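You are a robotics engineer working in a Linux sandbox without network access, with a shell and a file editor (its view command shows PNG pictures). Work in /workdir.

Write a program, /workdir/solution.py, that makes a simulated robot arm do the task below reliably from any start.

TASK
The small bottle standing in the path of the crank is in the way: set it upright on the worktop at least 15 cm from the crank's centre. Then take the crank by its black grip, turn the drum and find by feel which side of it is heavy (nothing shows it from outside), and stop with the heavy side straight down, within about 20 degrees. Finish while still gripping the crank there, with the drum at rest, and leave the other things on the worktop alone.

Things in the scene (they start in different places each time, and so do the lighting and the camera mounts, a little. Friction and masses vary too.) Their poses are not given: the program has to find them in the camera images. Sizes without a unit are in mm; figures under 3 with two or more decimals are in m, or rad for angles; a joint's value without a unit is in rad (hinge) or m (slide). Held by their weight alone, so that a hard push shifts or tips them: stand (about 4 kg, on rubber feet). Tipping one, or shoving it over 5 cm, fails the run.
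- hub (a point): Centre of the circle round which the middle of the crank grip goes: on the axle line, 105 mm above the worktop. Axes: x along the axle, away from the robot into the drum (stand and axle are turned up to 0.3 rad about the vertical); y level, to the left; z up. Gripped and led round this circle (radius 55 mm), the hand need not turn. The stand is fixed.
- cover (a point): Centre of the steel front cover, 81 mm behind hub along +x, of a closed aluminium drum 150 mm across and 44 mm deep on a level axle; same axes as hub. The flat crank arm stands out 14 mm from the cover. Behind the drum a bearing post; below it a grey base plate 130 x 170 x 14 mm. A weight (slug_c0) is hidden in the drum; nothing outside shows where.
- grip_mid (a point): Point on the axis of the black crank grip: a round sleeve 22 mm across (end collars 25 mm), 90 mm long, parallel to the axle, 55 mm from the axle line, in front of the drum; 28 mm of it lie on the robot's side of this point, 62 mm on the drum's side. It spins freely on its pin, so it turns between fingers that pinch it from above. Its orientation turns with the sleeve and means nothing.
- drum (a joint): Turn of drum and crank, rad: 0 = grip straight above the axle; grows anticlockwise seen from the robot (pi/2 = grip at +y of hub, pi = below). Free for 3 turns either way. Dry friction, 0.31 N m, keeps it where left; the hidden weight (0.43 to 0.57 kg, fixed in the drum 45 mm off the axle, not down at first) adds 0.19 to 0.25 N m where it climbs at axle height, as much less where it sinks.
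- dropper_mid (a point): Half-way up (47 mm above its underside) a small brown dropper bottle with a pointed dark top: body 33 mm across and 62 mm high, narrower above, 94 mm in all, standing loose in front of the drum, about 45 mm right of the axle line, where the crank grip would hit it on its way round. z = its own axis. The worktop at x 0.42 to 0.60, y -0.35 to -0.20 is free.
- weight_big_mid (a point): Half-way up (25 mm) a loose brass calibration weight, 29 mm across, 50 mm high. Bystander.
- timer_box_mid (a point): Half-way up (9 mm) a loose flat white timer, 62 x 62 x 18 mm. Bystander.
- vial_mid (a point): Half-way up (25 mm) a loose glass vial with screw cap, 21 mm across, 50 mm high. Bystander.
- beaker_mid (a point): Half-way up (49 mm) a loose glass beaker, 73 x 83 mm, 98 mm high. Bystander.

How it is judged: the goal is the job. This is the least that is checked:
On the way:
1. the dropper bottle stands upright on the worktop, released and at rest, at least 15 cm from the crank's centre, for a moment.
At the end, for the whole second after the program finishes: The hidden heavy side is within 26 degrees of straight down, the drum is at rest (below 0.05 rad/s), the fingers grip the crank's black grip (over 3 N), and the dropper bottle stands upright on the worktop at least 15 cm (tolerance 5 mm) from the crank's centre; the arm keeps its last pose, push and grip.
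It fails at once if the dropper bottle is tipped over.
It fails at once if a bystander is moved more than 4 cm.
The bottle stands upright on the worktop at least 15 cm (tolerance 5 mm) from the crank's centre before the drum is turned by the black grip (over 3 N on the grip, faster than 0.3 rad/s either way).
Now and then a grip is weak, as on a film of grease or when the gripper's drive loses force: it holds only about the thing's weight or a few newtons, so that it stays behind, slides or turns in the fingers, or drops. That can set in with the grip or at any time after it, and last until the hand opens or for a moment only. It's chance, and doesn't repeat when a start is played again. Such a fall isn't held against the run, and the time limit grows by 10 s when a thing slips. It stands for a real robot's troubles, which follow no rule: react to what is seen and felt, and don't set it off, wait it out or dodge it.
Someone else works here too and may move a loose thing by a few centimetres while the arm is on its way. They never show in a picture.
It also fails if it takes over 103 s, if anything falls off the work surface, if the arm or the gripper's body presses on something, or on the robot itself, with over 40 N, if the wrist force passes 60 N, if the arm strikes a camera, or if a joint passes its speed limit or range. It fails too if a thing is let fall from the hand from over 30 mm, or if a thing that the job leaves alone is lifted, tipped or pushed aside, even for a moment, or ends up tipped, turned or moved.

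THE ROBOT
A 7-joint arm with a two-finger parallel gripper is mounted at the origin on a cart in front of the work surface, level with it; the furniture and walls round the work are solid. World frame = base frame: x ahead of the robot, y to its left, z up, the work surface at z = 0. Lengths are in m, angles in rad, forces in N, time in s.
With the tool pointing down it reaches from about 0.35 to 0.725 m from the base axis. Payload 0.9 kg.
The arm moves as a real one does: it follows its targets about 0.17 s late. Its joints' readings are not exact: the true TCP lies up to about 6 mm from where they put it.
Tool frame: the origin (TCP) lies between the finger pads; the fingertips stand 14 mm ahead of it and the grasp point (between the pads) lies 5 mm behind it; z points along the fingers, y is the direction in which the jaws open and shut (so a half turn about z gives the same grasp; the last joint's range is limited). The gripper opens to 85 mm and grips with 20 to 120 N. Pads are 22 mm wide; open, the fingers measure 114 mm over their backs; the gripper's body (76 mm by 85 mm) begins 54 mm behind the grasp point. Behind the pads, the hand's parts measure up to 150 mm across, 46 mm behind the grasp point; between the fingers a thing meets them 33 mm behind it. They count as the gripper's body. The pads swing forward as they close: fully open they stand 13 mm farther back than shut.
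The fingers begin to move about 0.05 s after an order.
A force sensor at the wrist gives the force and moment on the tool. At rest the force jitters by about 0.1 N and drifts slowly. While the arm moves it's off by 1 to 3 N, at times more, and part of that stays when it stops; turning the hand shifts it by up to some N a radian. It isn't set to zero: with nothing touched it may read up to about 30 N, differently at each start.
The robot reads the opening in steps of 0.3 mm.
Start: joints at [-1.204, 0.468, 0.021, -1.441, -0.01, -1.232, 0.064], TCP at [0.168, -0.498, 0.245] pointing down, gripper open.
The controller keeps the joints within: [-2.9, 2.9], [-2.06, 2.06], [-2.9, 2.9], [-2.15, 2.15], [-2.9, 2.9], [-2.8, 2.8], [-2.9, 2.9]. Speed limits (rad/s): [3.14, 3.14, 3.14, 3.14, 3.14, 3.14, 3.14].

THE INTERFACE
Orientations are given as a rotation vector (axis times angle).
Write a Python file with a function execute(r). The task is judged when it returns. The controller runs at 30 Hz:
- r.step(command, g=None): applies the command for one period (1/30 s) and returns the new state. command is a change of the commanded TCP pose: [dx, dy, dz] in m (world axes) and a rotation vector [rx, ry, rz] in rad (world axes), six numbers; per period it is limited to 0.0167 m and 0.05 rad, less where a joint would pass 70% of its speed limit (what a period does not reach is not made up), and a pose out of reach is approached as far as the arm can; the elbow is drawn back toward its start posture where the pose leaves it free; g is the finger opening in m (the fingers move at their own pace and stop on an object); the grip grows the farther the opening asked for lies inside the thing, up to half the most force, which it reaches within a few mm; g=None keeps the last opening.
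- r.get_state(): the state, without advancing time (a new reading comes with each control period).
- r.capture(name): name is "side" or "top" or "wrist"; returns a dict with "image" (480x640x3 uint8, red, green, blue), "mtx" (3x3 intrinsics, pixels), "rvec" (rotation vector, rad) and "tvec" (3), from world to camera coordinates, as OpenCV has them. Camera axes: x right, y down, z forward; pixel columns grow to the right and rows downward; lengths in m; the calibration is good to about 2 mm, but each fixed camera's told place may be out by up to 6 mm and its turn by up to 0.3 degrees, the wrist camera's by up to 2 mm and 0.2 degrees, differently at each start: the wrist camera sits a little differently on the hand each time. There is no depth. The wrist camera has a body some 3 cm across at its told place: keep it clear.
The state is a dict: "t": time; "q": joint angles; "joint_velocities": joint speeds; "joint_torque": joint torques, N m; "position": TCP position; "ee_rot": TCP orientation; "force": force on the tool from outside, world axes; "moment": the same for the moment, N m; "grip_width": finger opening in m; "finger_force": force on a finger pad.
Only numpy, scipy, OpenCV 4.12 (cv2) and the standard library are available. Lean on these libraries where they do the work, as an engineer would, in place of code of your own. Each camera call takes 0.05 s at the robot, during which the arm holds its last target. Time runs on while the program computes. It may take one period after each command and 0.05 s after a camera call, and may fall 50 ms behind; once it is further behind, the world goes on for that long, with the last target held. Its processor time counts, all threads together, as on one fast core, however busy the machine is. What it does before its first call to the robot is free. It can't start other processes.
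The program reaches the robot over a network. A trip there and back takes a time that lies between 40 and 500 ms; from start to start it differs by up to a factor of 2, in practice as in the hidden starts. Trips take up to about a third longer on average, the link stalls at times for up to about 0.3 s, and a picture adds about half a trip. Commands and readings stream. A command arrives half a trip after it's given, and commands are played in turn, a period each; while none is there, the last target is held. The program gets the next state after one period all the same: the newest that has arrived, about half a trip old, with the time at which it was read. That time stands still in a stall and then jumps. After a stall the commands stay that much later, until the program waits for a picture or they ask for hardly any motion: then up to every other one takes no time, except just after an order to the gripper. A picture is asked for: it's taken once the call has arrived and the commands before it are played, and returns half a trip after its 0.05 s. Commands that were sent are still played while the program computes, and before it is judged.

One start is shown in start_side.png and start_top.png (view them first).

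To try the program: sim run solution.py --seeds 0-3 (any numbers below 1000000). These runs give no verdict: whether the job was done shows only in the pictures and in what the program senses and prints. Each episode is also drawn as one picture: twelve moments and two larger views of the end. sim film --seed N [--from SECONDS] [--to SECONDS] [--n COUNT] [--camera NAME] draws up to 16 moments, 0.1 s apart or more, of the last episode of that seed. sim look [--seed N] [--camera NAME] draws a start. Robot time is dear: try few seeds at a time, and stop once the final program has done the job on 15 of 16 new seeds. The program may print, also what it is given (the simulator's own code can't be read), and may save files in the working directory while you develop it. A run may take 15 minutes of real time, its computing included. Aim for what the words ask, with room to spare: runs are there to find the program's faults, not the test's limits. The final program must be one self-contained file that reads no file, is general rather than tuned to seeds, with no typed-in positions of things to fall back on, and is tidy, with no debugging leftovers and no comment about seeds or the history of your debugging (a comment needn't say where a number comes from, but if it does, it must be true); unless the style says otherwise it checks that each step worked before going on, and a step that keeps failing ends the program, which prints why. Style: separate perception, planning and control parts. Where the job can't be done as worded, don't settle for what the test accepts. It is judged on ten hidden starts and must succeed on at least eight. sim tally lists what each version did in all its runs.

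View /workdir/start_side.png

View /workdir/start_top.png

```bash
cd /workdir; ls -la; sim --help; nproc; python3 -c "import cv2,scipy,numpy;print(cv2.__version__,scipy.__version__,numpy.__version__)"
```

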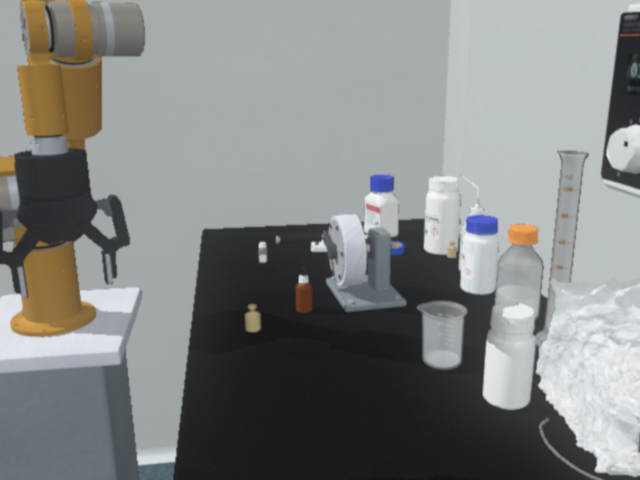

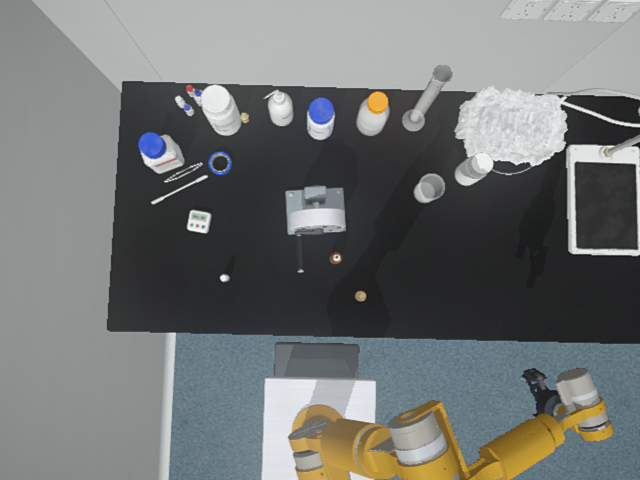

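```text
total 692
drwxr-xr-x  3 agent agent   4096 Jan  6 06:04 .
drwxr-xr-x 23 root  root    4096 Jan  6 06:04 ..
drwxr-xr-x  2 agent agent   4096 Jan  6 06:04 pics
-rw-r--r--  1 agent agent 330484 Jan  1  1970 start_side.png
-rw-r--r--  1 agent agent 361858 Jan  1  1970 start_top.png
usage: sim [-h] {run,look,film,tally} ...

positional arguments:
  {run,look,film,tally}

options:
  -h, --help            show this help message and exit
4
4.12.0 1.16.1 2.3.5
```

```bash
cd /workdir; for c in run look film tally; do sim $c --help; done; ls pics; sim tally
```

```text
usage: sim run [-h] [--seeds SEEDS] [--film] program

positional arguments:
  program

options:
  -h, --help     show this help message and exit
  --seeds SEEDS
  --film
usage: sim look [-h] [--seed SEED] [--camera CAMERA]

options:
  -h, --help       show this help message and exit
  --seed SEED
  --camera CAMERA
usage: sim film [-h] [--seed SEED] [--from START] [--to STOP] [--n N]
                [--camera CAMERA]

options:
  -h, --help       show this help message and exit
  --seed SEED
  --from START
  --to STOP
  --n N
  --camera CAMERA
usage: sim tally [-h] [program]

positional arguments:
  program

options:
  -h, --help  show this help message and exit
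no runs yet
```

```bash
cd /workdir; mkdir -p data; cat > probe0.py <<'E'
import numpy as np, pickle, time, os
def execute(r):
    s=r.get_state(); print(s)
    d={n:r.capture(n) for n in ("top","side","wrist")}
    d['s']=s
    for n in ("top","side","wrist"): print(n,{k:v for k,v in d[n].items() if k!='image'})
    print(r.get_state()['t'])
    pickle.dump(d,open('data/p0_%d.pkl'%(time.time()*1000),'wb'))
E
sim run probe0.py --seeds 0; ls data pics; for s in 1 2 3; do sim look --seed $s; done
```

```text
seed 0: ran (2.1 s)
  peaks (forces smoothed over 0.04 s; joint_speed as a share of its limit): {'wrist_N': 0.06, 'joint_speed': 0.0}
  printed:
    {'t': 0.0, 'q': array([-1.20360305,  0.46903863,  0.02056311, -1.4419935 , -0.00968583,
           -1.23201307,  0.06440625]), 'joint_velocities': array([-0.00063959, -0.00080678, -0.00068003,  0.00496397,  0.00112033,
            0.00091273, -0.00013719]), 'joint_torque': array([-1.13294666e-02, -2.73929329e+01, -9.25518974e-01,  1.05665381e+01,
           -4.92059126e-01,  2.07518392e-02,  9.88319024e-03]), 'position': array([ 0.16751774, -0.49725587,  0.24472155]), 'ee_rot': array([-2.55075400e+00,  1.83245159e+00,  1.66357938e-03]), 'force': array([  4.30307999,   8.21017285, -13.7481895 ]), 'moment': array([ 0.27741041, -0.01565666,  0.07513738]), 'finger_force': 0.0, 'grip_width': 0.08543999999999999}
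    top {'mtx': array([[511.34446084,   0.        , 317.13563358],
           [  0.        , 511.34446084, 238.39336637],
           [  0.        ,   0.        ,   1.        ]]), 'rvec': array([ 2.17707253, -2.17109533,  0.10373635]), 'tvec': array([0.04878724, 0.55791545, 1.42928111])}
    side {'mtx': array([[633.81573455,   0.        , 314.60508337],
           [  0.        , 633.81573455, 236.08357071],
           [  0.        ,   0.        ,   1.        ]]), 'rvec': array([ 1.85470871, -0.14853718,  0.07895327]), 'tvec': array([-0.51956202,  0.15892371,  1.25113529])}
    wrist {'mtx': array([[488.97212029,   0.        , 317.0237425 ],
           [  0.        , 488.97212029, 242.11630524],
           [  0.        ,   0.        ,   1.        ]]), 'rvec': array([-0.4945909 ,  3.01730598,  0.46433373]), 'tvec': array([-0.02317941,  0.46021964,  0.53985584])}
    0.7167
1 run
data:
p0_1799215521889.pkl

pics:
picture: /workdir/pics/look_1.png
picture: /workdir/pics/look_2.png
picture: /workdir/pics/look_3.png
```

View /workdir/pics/look_1.png

View /workdir/pics/look_2.png

View /workdir/pics/look_3.png

```bash
cd /workdir; ls pics; python3 -c "
import pickle,glob,cv2,numpy as np
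from scipy.spatial.transform import Rotation as R
np.set_printoptions(precision=4,suppress=True)
d=pickle.load(open(glob.glob('data/p0*')[0],'rb'))
for n in ('top','side','wrist'):
    c=d[n];Rc=R.from_rotvec(c['rvec']).as_matrix();p=-Rc.T@c['tvec'];print(n,p,'\n',Rc.T)
    cv2.imwrite('pics/p0_%s.png'%n,c['image'][...,::-1])
Rt=R.from_rotvec(d['s']['ee_rot']).as_matrix();print(Rt);print(Rt.T@(p-d['s']['position']));print(Rt.T@Rc.T)
"
```

View /workdir/pics/p0_wrist.png

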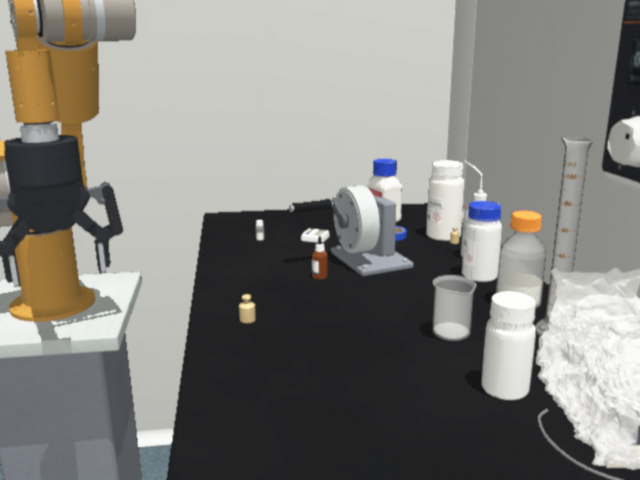

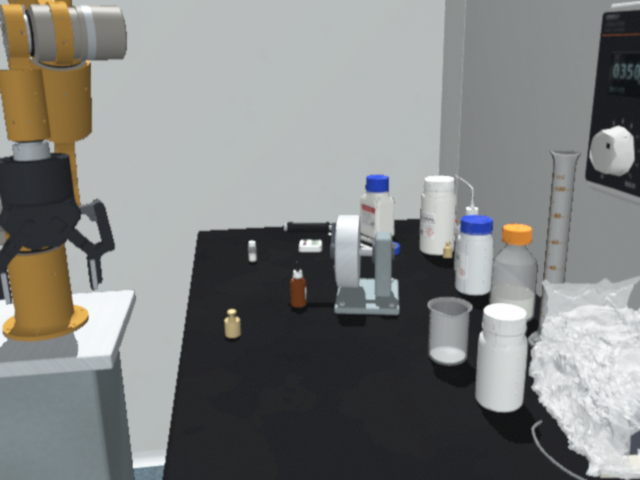

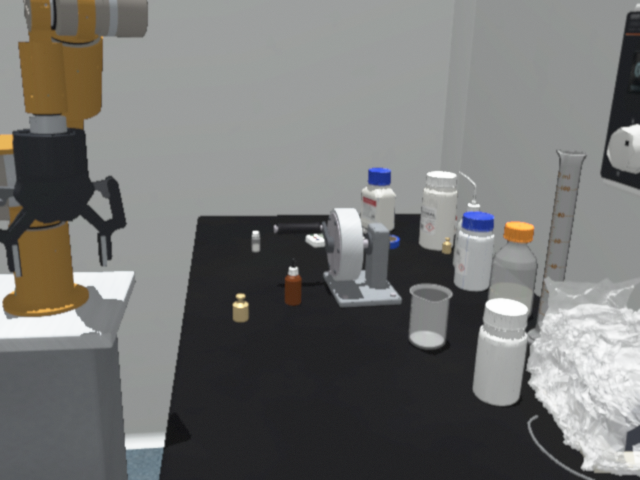

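```text
look_1.png
look_2.png
look_3.png
top [0.4214 0.0524 1.4752] 
 [[ 0.0027 -0.9956  0.0937]
 [-1.     -0.0028 -0.0014]
 [ 0.0017 -0.0937 -0.9956]]
side [ 0.3603 -1.2179  0.4975] 
 [[ 0.9895 -0.0617  0.1308]
 [-0.1429 -0.2792  0.9495]
 [-0.022  -0.9582 -0.2851]]
wrist [ 0.1699 -0.5772  0.3765] 
 [[-0.9477 -0.3045 -0.0957]
 [-0.3192  0.9038  0.285 ]
 [-0.0002  0.3006 -0.9537]]
[[ 0.3192 -0.9477 -0.0004]
 [-0.9477 -0.3192  0.0013]
 [-0.0014 -0.0001 -1.    ]]
[ 0.0763  0.0233 -0.1319]
[[ 0.     -0.9542 -0.2993]
 [ 1.      0.0001 -0.0001]
 [ 0.0002 -0.2993  0.9542]]
```

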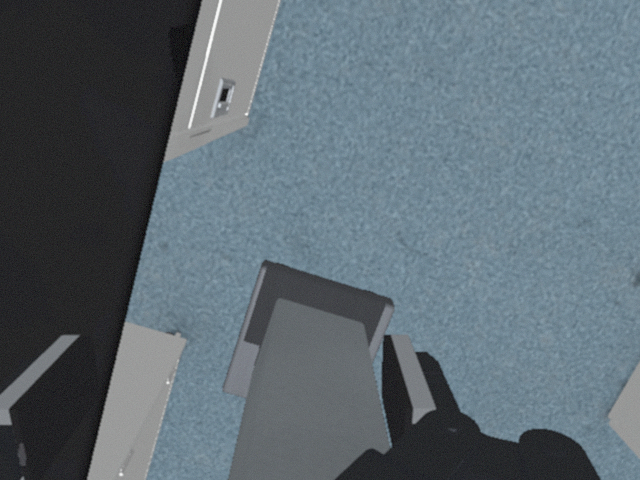

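```bash
cd /workdir; mkdir -p looks; for s in $(seq 0 19); do sim look --seed $s --camera top >/dev/null; cp pics/look_$s*.png looks/ ; mv looks/look_$s.png looks/top_$s.png 2>/dev/null; done; ls pics looks
```

```text
looks:
top_1.png
top_10.png
top_11.png
top_12.png
top_13.png
top_14.png
top_15.png
top_16.png
top_17.png
top_18.png
top_19.png
top_2.png
top_3.png
top_4.png
top_5.png
top_6.png
top_7.png
top_8.png
top_9.png

pics:
look_1.png
look_10.png
look_11.png
look_12.png
look_13.png
look_14.png
look_15.png
look_16.png
look_17.png
look_18.png
look_19.png
look_2.png
look_20.png
look_21.png
look_22.png
look_23.png
look_3.png
look_4.png
look_5.png
look_6.png
look_7.png
look_8.png
look_9.png
p0_side.png
p0_top.png
p0_wrist.png
cp: cannot stat 'pics/look_0*.png': No such file or directory
```

```bash
cd /workdir; rm looks/*; for s in $(seq 0 19); do cp pics/look_$((s+4)).png looks/top_$s.png; done; python3 -c "
import cv2,numpy as np
T=[]
for s in range(20):
    im=cv2.imread('looks/top_%d.png'%s)[150:340,250:420]
    im=(255*(im/255.)**0.6).astype('uint8')
    im=cv2.resize(im,None,fx=2,fy=2,interpolation=cv2.INTER_CUBIC);cv2.putText(im,str(s),(5,20),0,.7,(0,255,0),2);T.append(im)
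cv2.imwrite('pics/m.png',np.vstack([np.hstack(T[i:i+5]) for i in range(0,20,5)]))"
```

View /workdir/pics/m.png

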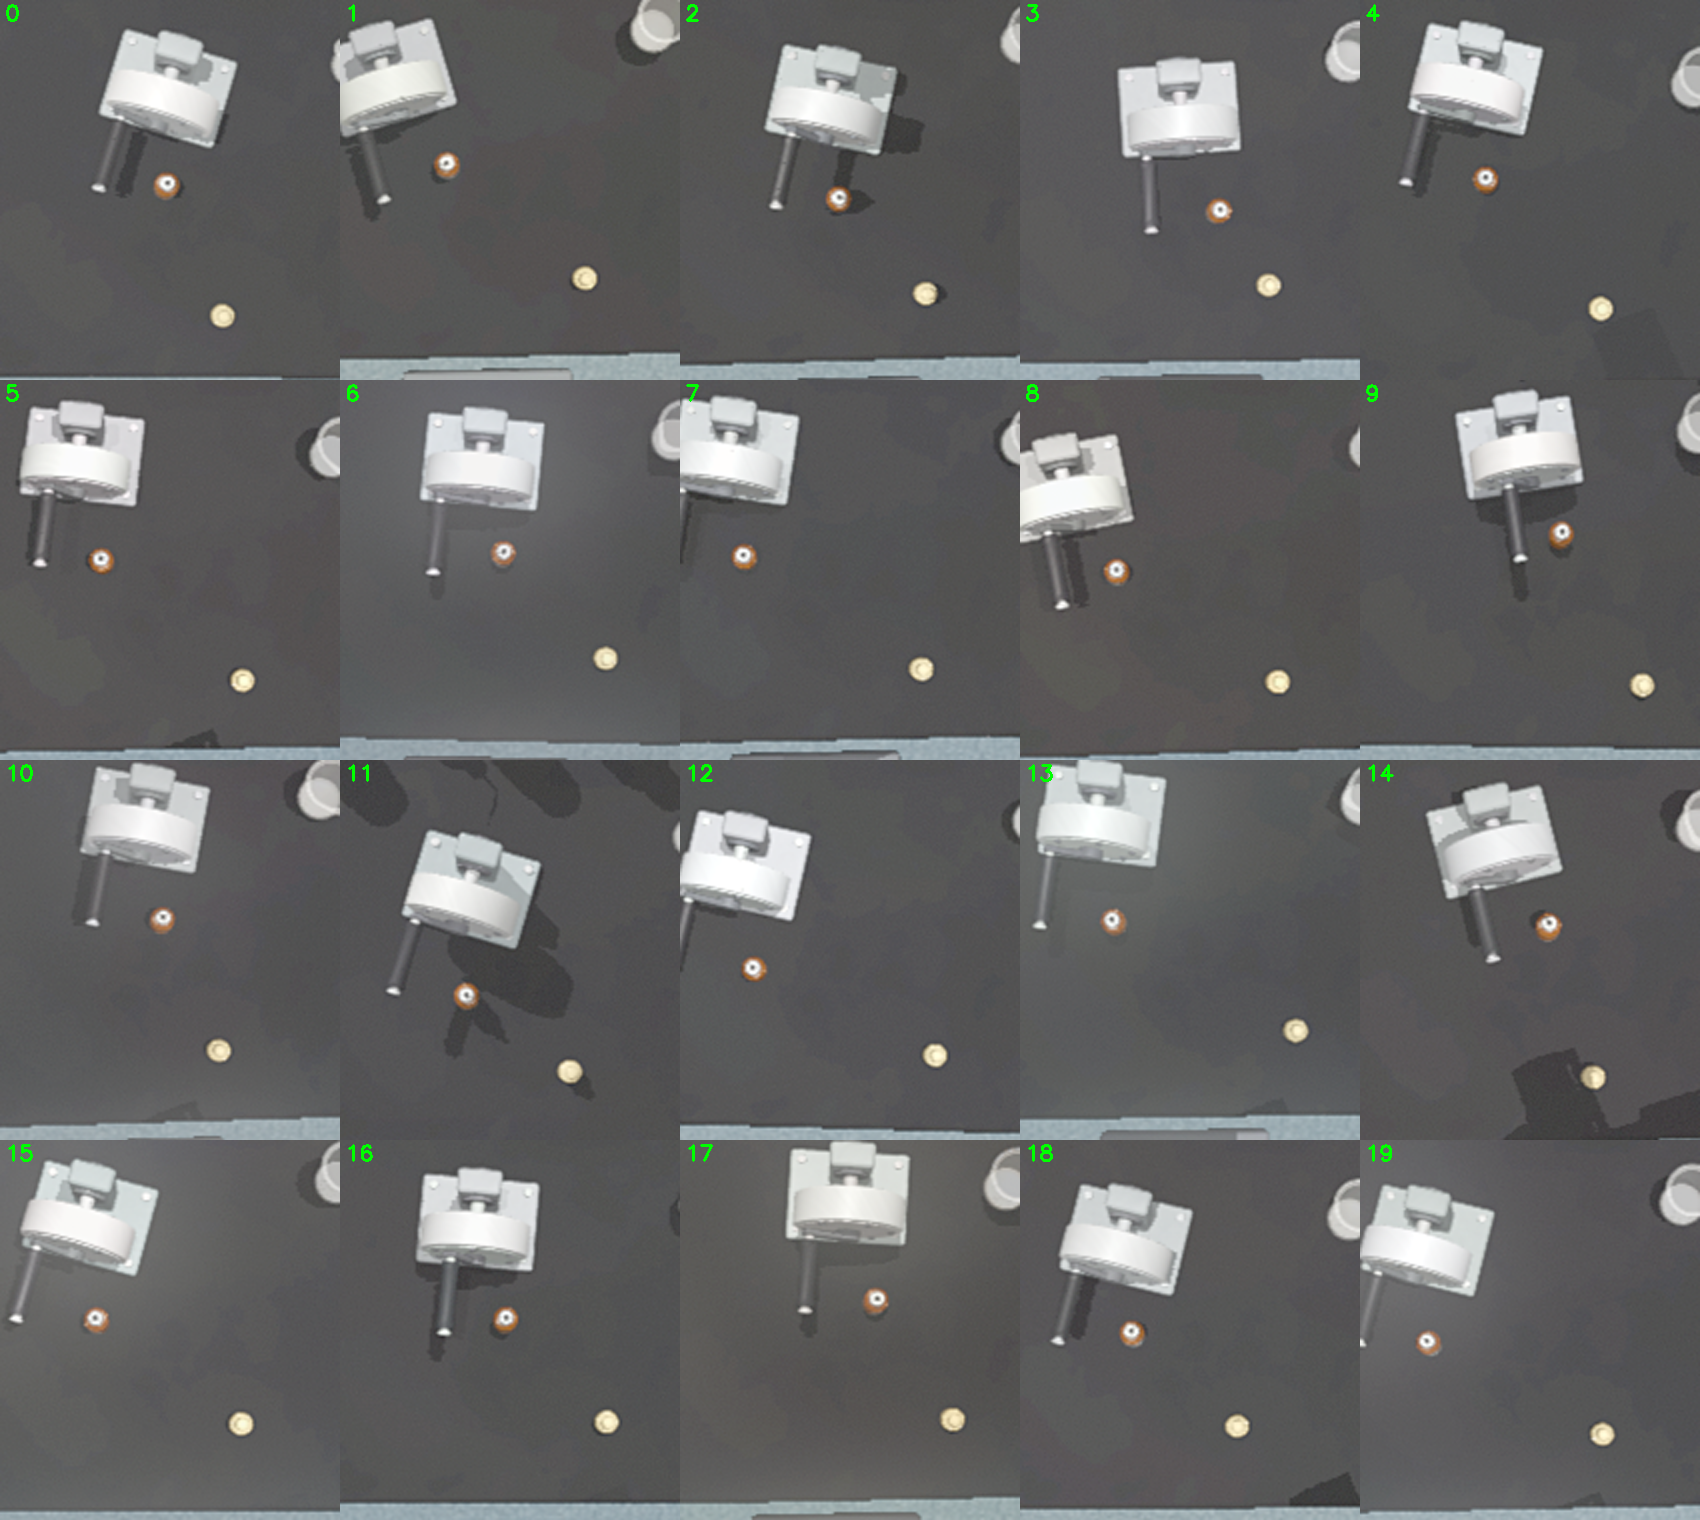

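```bash
cd /workdir; cat > probe1.py <<'E'
import numpy as np, pickle, time, os
from scipy.spatial.transform import Rotation as R
def pose(yaw,tilt): return R.from_euler('z',yaw)*R.from_euler('y',-tilt)*R.from_euler('x',np.pi)
def execute(r):
    s=r.get_state(); log=[]; pics=[]
    C={'p':s['position'].copy(),'R':R.from_rotvec(s['ee_rot'])}
    def step(p,Q,tag,g=None):
        s=r.step(np.r_[p-C['p'],(Q*C['R'].inv()).as_rotvec()],g); C['p']=p.copy();C['R']=Q
        log.append(dict(s,cmd=p.copy(),cmdR=Q.as_rotvec(),tag=tag))
    def move(p,Q,T,tag='move'):
        p0=C['p'];Q0=C['R'];rv=(Q*Q0.inv()).as_rotvec();n=int(T*30)
        for i in range(1,n+1):
            u=i/n;u=u*u*(3-2*u);step(p0+(np.array(p)-p0)*u,R.from_rotvec(rv*u)*Q0,tag)
    def hold(T,tag='hold',g=None):
        for i in range(int(T*30)): step(C['p'],C['R'],tag,g)
    def cap(n): 
        c=r.capture(n);c['name']=n;c['s']=r.get_state();pics.append(c)
    cap('top');cap('side')
    move([0.42,-0.2,0.27],pose(-0.3,0.2),2);hold(.6);cap('wrist')
    move([0.45,0,0.27],pose(0,0.4),1.5);hold(.6);cap('wrist');cap('top');cap('side')
    move([0.40,0,0.23],pose(0,0.7),1.5);hold(.6);cap('wrist')
    move([0.47,0,0.30],pose(0,0.4),1.5);hold(1.5,'h0')
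    c=C['p']-[0,0,0.0]+np.array([0,0.055,0])
    for sg,T in ((1,6),(-1,6),(1,3)):
        n=T*30
        for i in range(1,n+1):
            a=sg*2*np.pi*i/n
            step(c+0.055*np.array([0,-np.cos(a),np.sin(a)]),C['R'],'circ%d_%d'%(sg,T))
        hold(1.5)
    hold(1.5,'close',0.022);cap('wrist');hold(1.5,'open',0.05);cap('wrist')
    pickle.dump((log,pics),open('data/p1_%d.pkl'%(time.time()*1000),'wb'))
E
sim run probe1.py --seeds 0-2; ls data
```

```text
seed 0: ran (36.22 s, 0.05 s of it while the program computed)
  peaks (forces smoothed over 0.04 s; joint_speed as a share of its limit): {'wrist_N': 0.8, 'joint_speed': 0.68}
seed 1: ran (35.7 s)
  peaks (forces smoothed over 0.04 s; joint_speed as a share of its limit): {'wrist_N': 0.8, 'joint_speed': 0.68}
seed 2: ran (35.99 s)
  peaks (forces smoothed over 0.04 s; joint_speed as a share of its limit): {'wrist_N': 0.8, 'joint_speed': 0.68}
seed 0 drawn, picture: /workdir/pics/film_4_0.png
seed 1 drawn, picture: /workdir/pics/film_4_1.png
seed 2 drawn, picture: /workdir/pics/film_4_2.png
3 run
p0_1799215521889.pkl
p1_1799215706948.pkl
p1_1799215707599.pkl
p1_1799215710322.pkl
```

```bash
cd /workdir; python3 -c "import matplotlib; print(matplotlib.__version__)"; cat > an1.py <<'E'
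import pickle,glob,cv2,numpy as np
from scipy.spatial.transform import Rotation as R
np.set_printoptions(precision=4,suppress=True)
rows=[]
for f in sorted(glob.glob('data/p1*')):
    log,pics=pickle.load(open(f,'rb'))
    W=[c for c in pics if c['name']=='wrist']
    for c in W:
        Rc=R.from_rotvec(c['rvec']).as_matrix();p=-Rc.T@c['tvec'];Rt=R.from_rotvec(c['s']['ee_rot']).as_matrix()
        print(c['s']['t'],c['s']['q'],Rt.T@(p-c['s']['position']),R.from_matrix(Rt.T@Rc.T).as_rotvec())
    rows.append(np.hstack([c['image'][...,::-1] for c in W[:3]]))
cv2.imwrite('pics/m.png',np.vstack(rows))
E
python3 an1.py
```

View /workdir/pics/m.png

View /workdir/pics/film_4_0.png

```text
3.375 [-0.5273  0.1823  0.1595 -1.7893 -0.0179 -0.971  -0.0643] [ 0.0762  0.0233 -0.1313] [-0.24   -0.2395  1.5571]
5.75 [-0.0281  0.0522  0.1207 -2.0078 -0.0685 -0.6835  0.1355] [ 0.0759  0.0233 -0.1313] [-0.2394 -0.2403  1.5581]
8.6417 [ 1.1693  0.374  -1.272  -2.1467  1.1294 -0.3646 -0.9333] [ 0.0763  0.0233 -0.1313] [-0.2392 -0.2395  1.5576]
32.95 [ 0.1874  0.1266 -0.1215 -1.8113 -0.0114 -0.8297  0.0769] [ 0.0762  0.0233 -0.1312] [-0.2396 -0.2397  1.5574]
34.7917 [ 0.1857  0.1261 -0.1196 -1.8125 -0.0119 -0.8297  0.0773] [ 0.0762  0.0233 -0.1313] [-0.2395 -0.2397  1.5574]
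3.2583 [-0.5285  0.1821  0.1609 -1.7896 -0.0182 -0.971  -0.064 ] [ 0.0762  0.0233 -0.1313] [-0.2399 -0.2395  1.5572]
5.5917 [-0.0281  0.0522  0.1206 -2.0078 -0.0684 -0.6835  0.1355] [ 0.0759  0.0233 -0.1313] [-0.2394 -0.2403  1.5581]
8.3833 [ 1.1693  0.374  -1.272  -2.1467  1.1293 -0.3645 -0.9332] [ 0.0763  0.0233 -0.1313] [-0.2392 -0.2395  1.5576]
32.625 [ 0.1874  0.1266 -0.1216 -1.8112 -0.0114 -0.8297  0.0769] [ 0.0762  0.0233 -0.1312] [-0.2396 -0.2397  1.5574]
34.35 [ 0.1857  0.1261 -0.1196 -1.8123 -0.0118 -0.8297  0.0773] [ 0.0762  0.0233 -0.1313] [-0.2395 -0.2397  1.5574]
3.3167 [-0.5288  0.182   0.1613 -1.7896 -0.0183 -0.971  -0.064 ] [ 0.0762  0.0233 -0.1313] [-0.2399 -0.2395  1.5572]
5.7833 [-0.0286  0.0521  0.1213 -2.0078 -0.0689 -0.6834  0.1355] [ 0.076   0.0233 -0.1313] [-0.2393 -0.2402  1.558 ]
8.575 [ 1.1693  0.3739 -1.2719 -2.1467  1.1293 -0.3645 -0.9331] [ 0.0763  0.0234 -0.1313] [-0.2392 -0.2395  1.5576]
32.825 [ 0.1874  0.1266 -0.1216 -1.8113 -0.0114 -0.8297  0.0769] [ 0.0762  0.0233 -0.1313] [-0.2395 -0.2397  1.5574]
34.6417 [ 0.1857  0.1261 -0.1196 -1.8125 -0.0118 -0.8297  0.0773] [ 0.0762  0.0233 -0.1313] [-0.2395 -0.2396  1.5574]
Traceback (most recent call last):
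  File "<string>", line 1, in <module>
    import matplotlib; print(matplotlib.__version__)
    ^^^^^^^^^^^^^^^^^
ModuleNotFoundError: No module named 'matplotlib'
```

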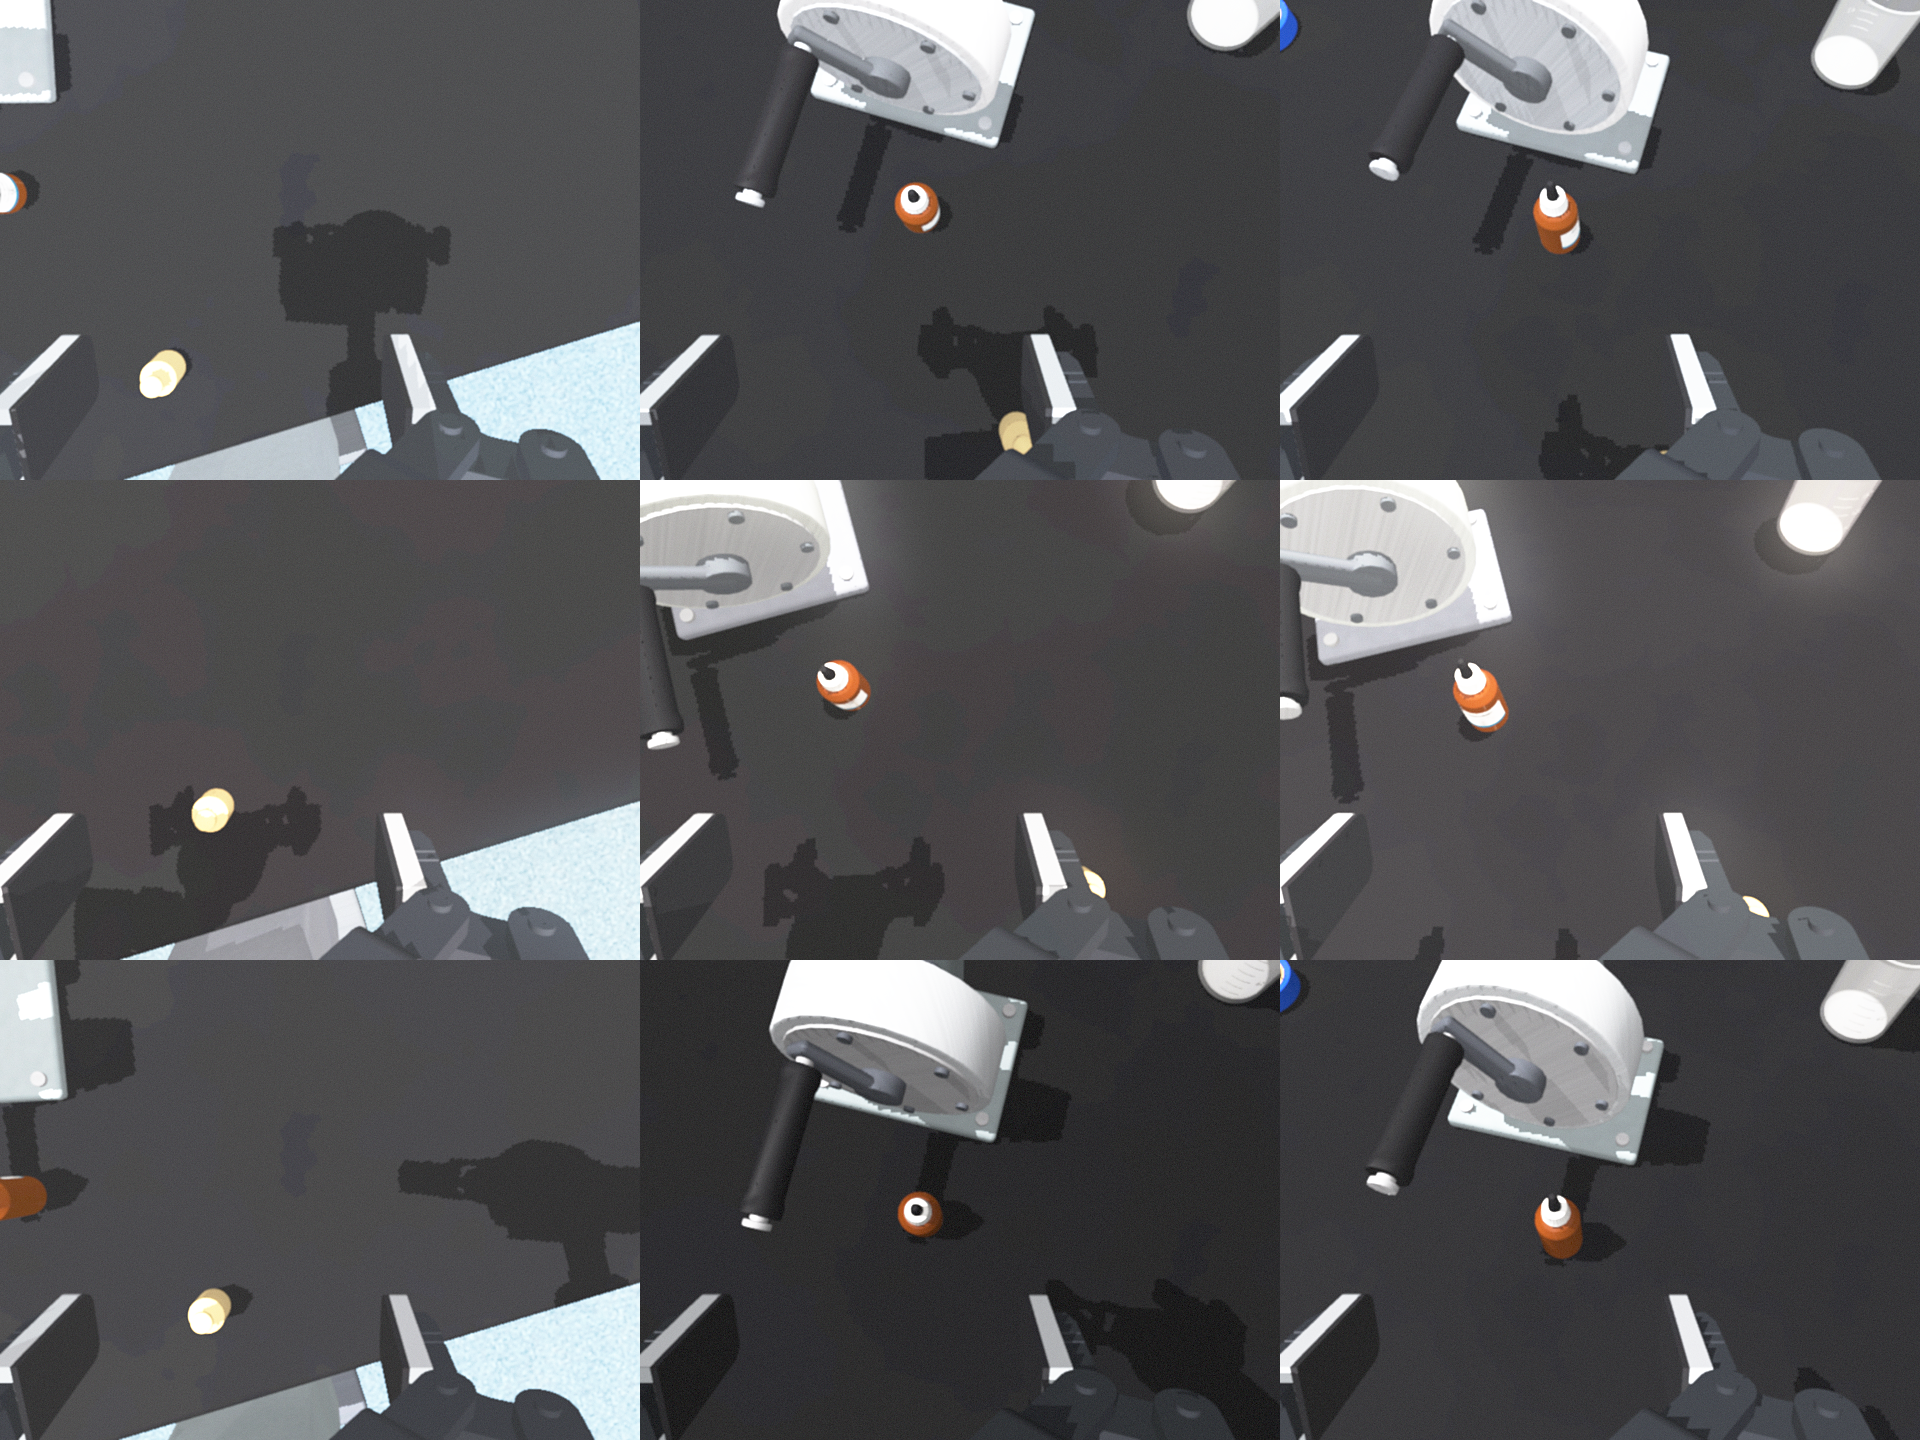

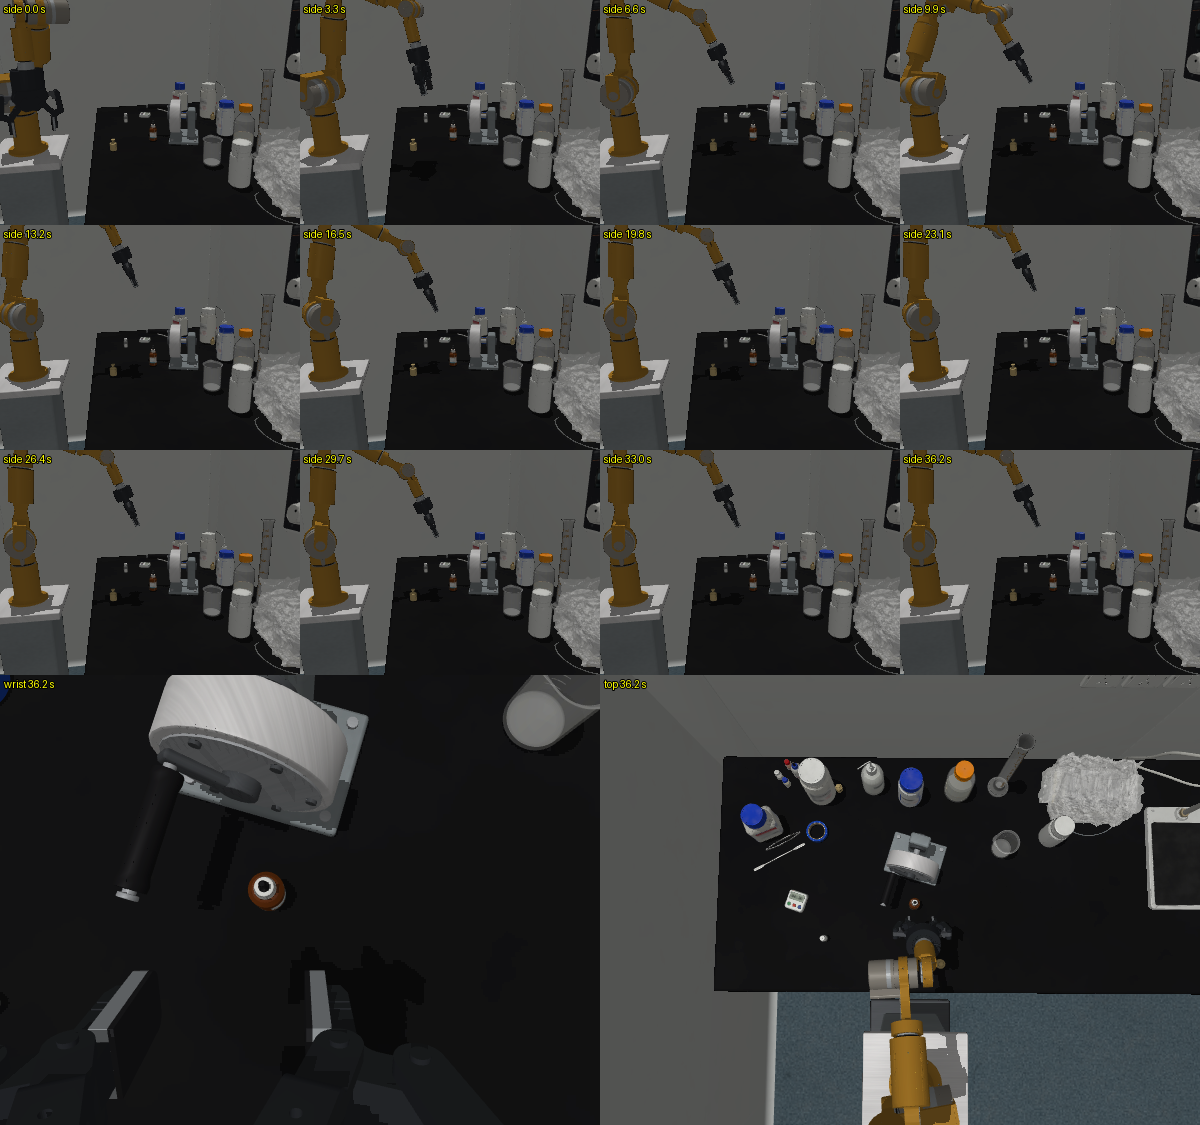

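```bash
cd /workdir; cat > plt.py <<'E'
import cv2,numpy as np
COL=[(0,0,220),(0,160,0),(220,0,0),(0,150,200),(180,0,180),(160,160,0),(60,60,60)]
def panel(x,Y,title='',w=1500,h=230,dots=False):
    Y=np.asarray(Y,float);Y=Y[:,None] if Y.ndim==1 else Y;x=np.asarray(x,float)
    im=np.full((h,w,3),255,np.uint8);lo,hi=np.nanmin(Y),np.nanmax(Y);hi+=1e-9
    X=lambda v:60+(v-x.min())/(np.ptp(x)+1e-9)*(w-70);Z=lambda v:h-20-(v-lo)/(hi-lo)*(h-30)
    def ticks(a,b,n):
        s=10**np.floor(np.log10((b-a)/n));s*=[k for k in(1,2,5,10) if (b-a)/(s*k)<=n*1.01][0];return np.arange(np.ceil(a/s)*s,b,s)
    for v in ticks(lo,hi,8): cv2.line(im,(60,int(Z(v))),(w,int(Z(v))),(225,)*3);cv2.putText(im,'%.4g'%round(v,8),(2,int(Z(v))+4),0,.4,(0,0,0))
    for v in ticks(x.min(),x.max(),25): cv2.line(im,(int(X(v)),0),(int(X(v)),h-20),(225,)*3);cv2.putText(im,'%.4g'%round(v,8),(int(X(v))-8,h-5),0,.4,(0,0,0))
    for k in range(Y.shape[1]):
        P=np.c_[X(x),Z(Y[:,k])];P=P[np.isfinite(P).all(1)].astype(np.int32)
        if dots:
            for p in P: cv2.circle(im,tuple(map(int,p)),1,COL[k%7],-1)
        else: cv2.polylines(im,[P],False,COL[k%7],1,cv2.LINE_AA)
    cv2.putText(im,title,(70,15),0,.5,(0,0,0));return im
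def save(P,f='pics/m.png'): cv2.imwrite(f,np.vstack(P))
E
cat > an2.py <<'E'
import pickle,glob,numpy as np
from plt import *
from scipy.spatial.transform import Rotation as R
from scipy.optimize import least_squares
np.set_printoptions(precision=4,suppress=True)
P=[]
for i,f in enumerate(sorted(glob.glob('data/p1*'))):
    log,pics=pickle.load(open(f,'rb'))
    A=lambda k:np.array([l[k] for l in log])
    t=A('t');P.append(panel(t,A('force')-A('force')[0],'force'));
    if i<2:P.append(panel(t,A('moment')-A('moment')[0],'moment'))
    print(np.unique(np.round(np.diff(t),3),return_counts=True))
P.append(panel(t,A('position')-A('cmd'),'pos-cmd'));P.append(panel(t,A('joint_torque')-A('joint_torque')[400],'tau'));P.append(panel(t,A('grip_width'),'w'))
save(P)
q=A('q');p=A('position');Q=R.from_rotvec(A('ee_rot'))
import itertools
def fk(q,L,sg):
    T=R.identity(len(q));x=np.zeros((len(q),3))
    for j,(ax,l) in enumerate(zip('zyzyzyz',[L[0],0,L[1],0,L[2],0,L[3]])):
        T=T*R.from_euler(ax,sg[j]*q[:,j]);x=x+T.apply([0,0,l])
    return x,T
for s4,s6 in itertools.product((1,-1),(1,-1)):
    sg=[1,1,1,s4,1,s6,1]
    o=least_squares(lambda L:(fk(q,L,sg)[0]-p).ravel(),[.3,.4,.4,.3]);print(sg,o.x,np.abs(o.fun).max(),(fk(q,o.x,sg)[1].inv()*Q).as_rotvec()[[0,300]])
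E
python3 an2.py
```

View /workdir/pics/m.png

```text
(array([0.   , 0.008, 0.017, 0.025, 0.033, 0.042, 0.05 , 0.058, 0.067,
       0.075, 0.092, 0.117, 0.192, 0.2  , 0.208, 0.233, 0.275, 0.317,
       0.325, 0.342, 0.808]), array([ 49,  31,  54, 156, 461,  96,  60,  32,  14,   2,   1,   1,   1,
         1,   3,   1,   1,   1,   1,   1,   1]))
(array([0.   , 0.008, 0.017, 0.025, 0.033, 0.042, 0.05 , 0.058, 0.067,
       0.083, 0.1  , 0.15 , 0.275, 0.283, 0.717]), array([  9,  18,  51, 198, 439, 169,  47,  23,   7,   1,   1,   1,   1,
         2,   1]))
(array([0.   , 0.008, 0.017, 0.025, 0.033, 0.042, 0.05 , 0.058, 0.067,
       0.083, 0.092, 0.1  , 0.117, 0.125, 0.142, 0.158, 0.175, 0.183,
       0.25 , 0.258, 0.267, 0.275, 0.858]), array([ 32,  18,  69, 188, 410, 147,  62,  16,  11,   1,   1,   1,   1,
         1,   1,   1,   1,   2,   1,   1,   1,   1,   1]))
[1, 1, 1, 1, 1, 1, 1] [ 0.3229 -0.3021 -0.3034 -0.329 ] 0.19797553680991425 [[-1.4166  0.0608  2.8029]
 [-1.7999  0.7072  2.4753]]
[1, 1, 1, 1, 1, -1, 1] [ 0.2776 -0.1584 -0.6307  0.2036] 0.2671283083976074 [[ 3.0915 -0.1886  0.4031]
 [-2.5994  0.055   0.2975]]
[1, 1, 1, -1, 1, 1, 1] [ 0.2509  0.2793  0.5312 -0.0758] 0.06154784597250023 [[ 2.9568 -0.1899  1.044 ]
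 [ 2.3603  0.4942  2.013 ]]
[1, 1, 1, -1, 1, -1, 1] [0.3478 0.2902 0.378  0.2112] 0.05371272490448731 [[-0.     -0.      3.1411]
 [ 0.     -0.      3.1411]]
```

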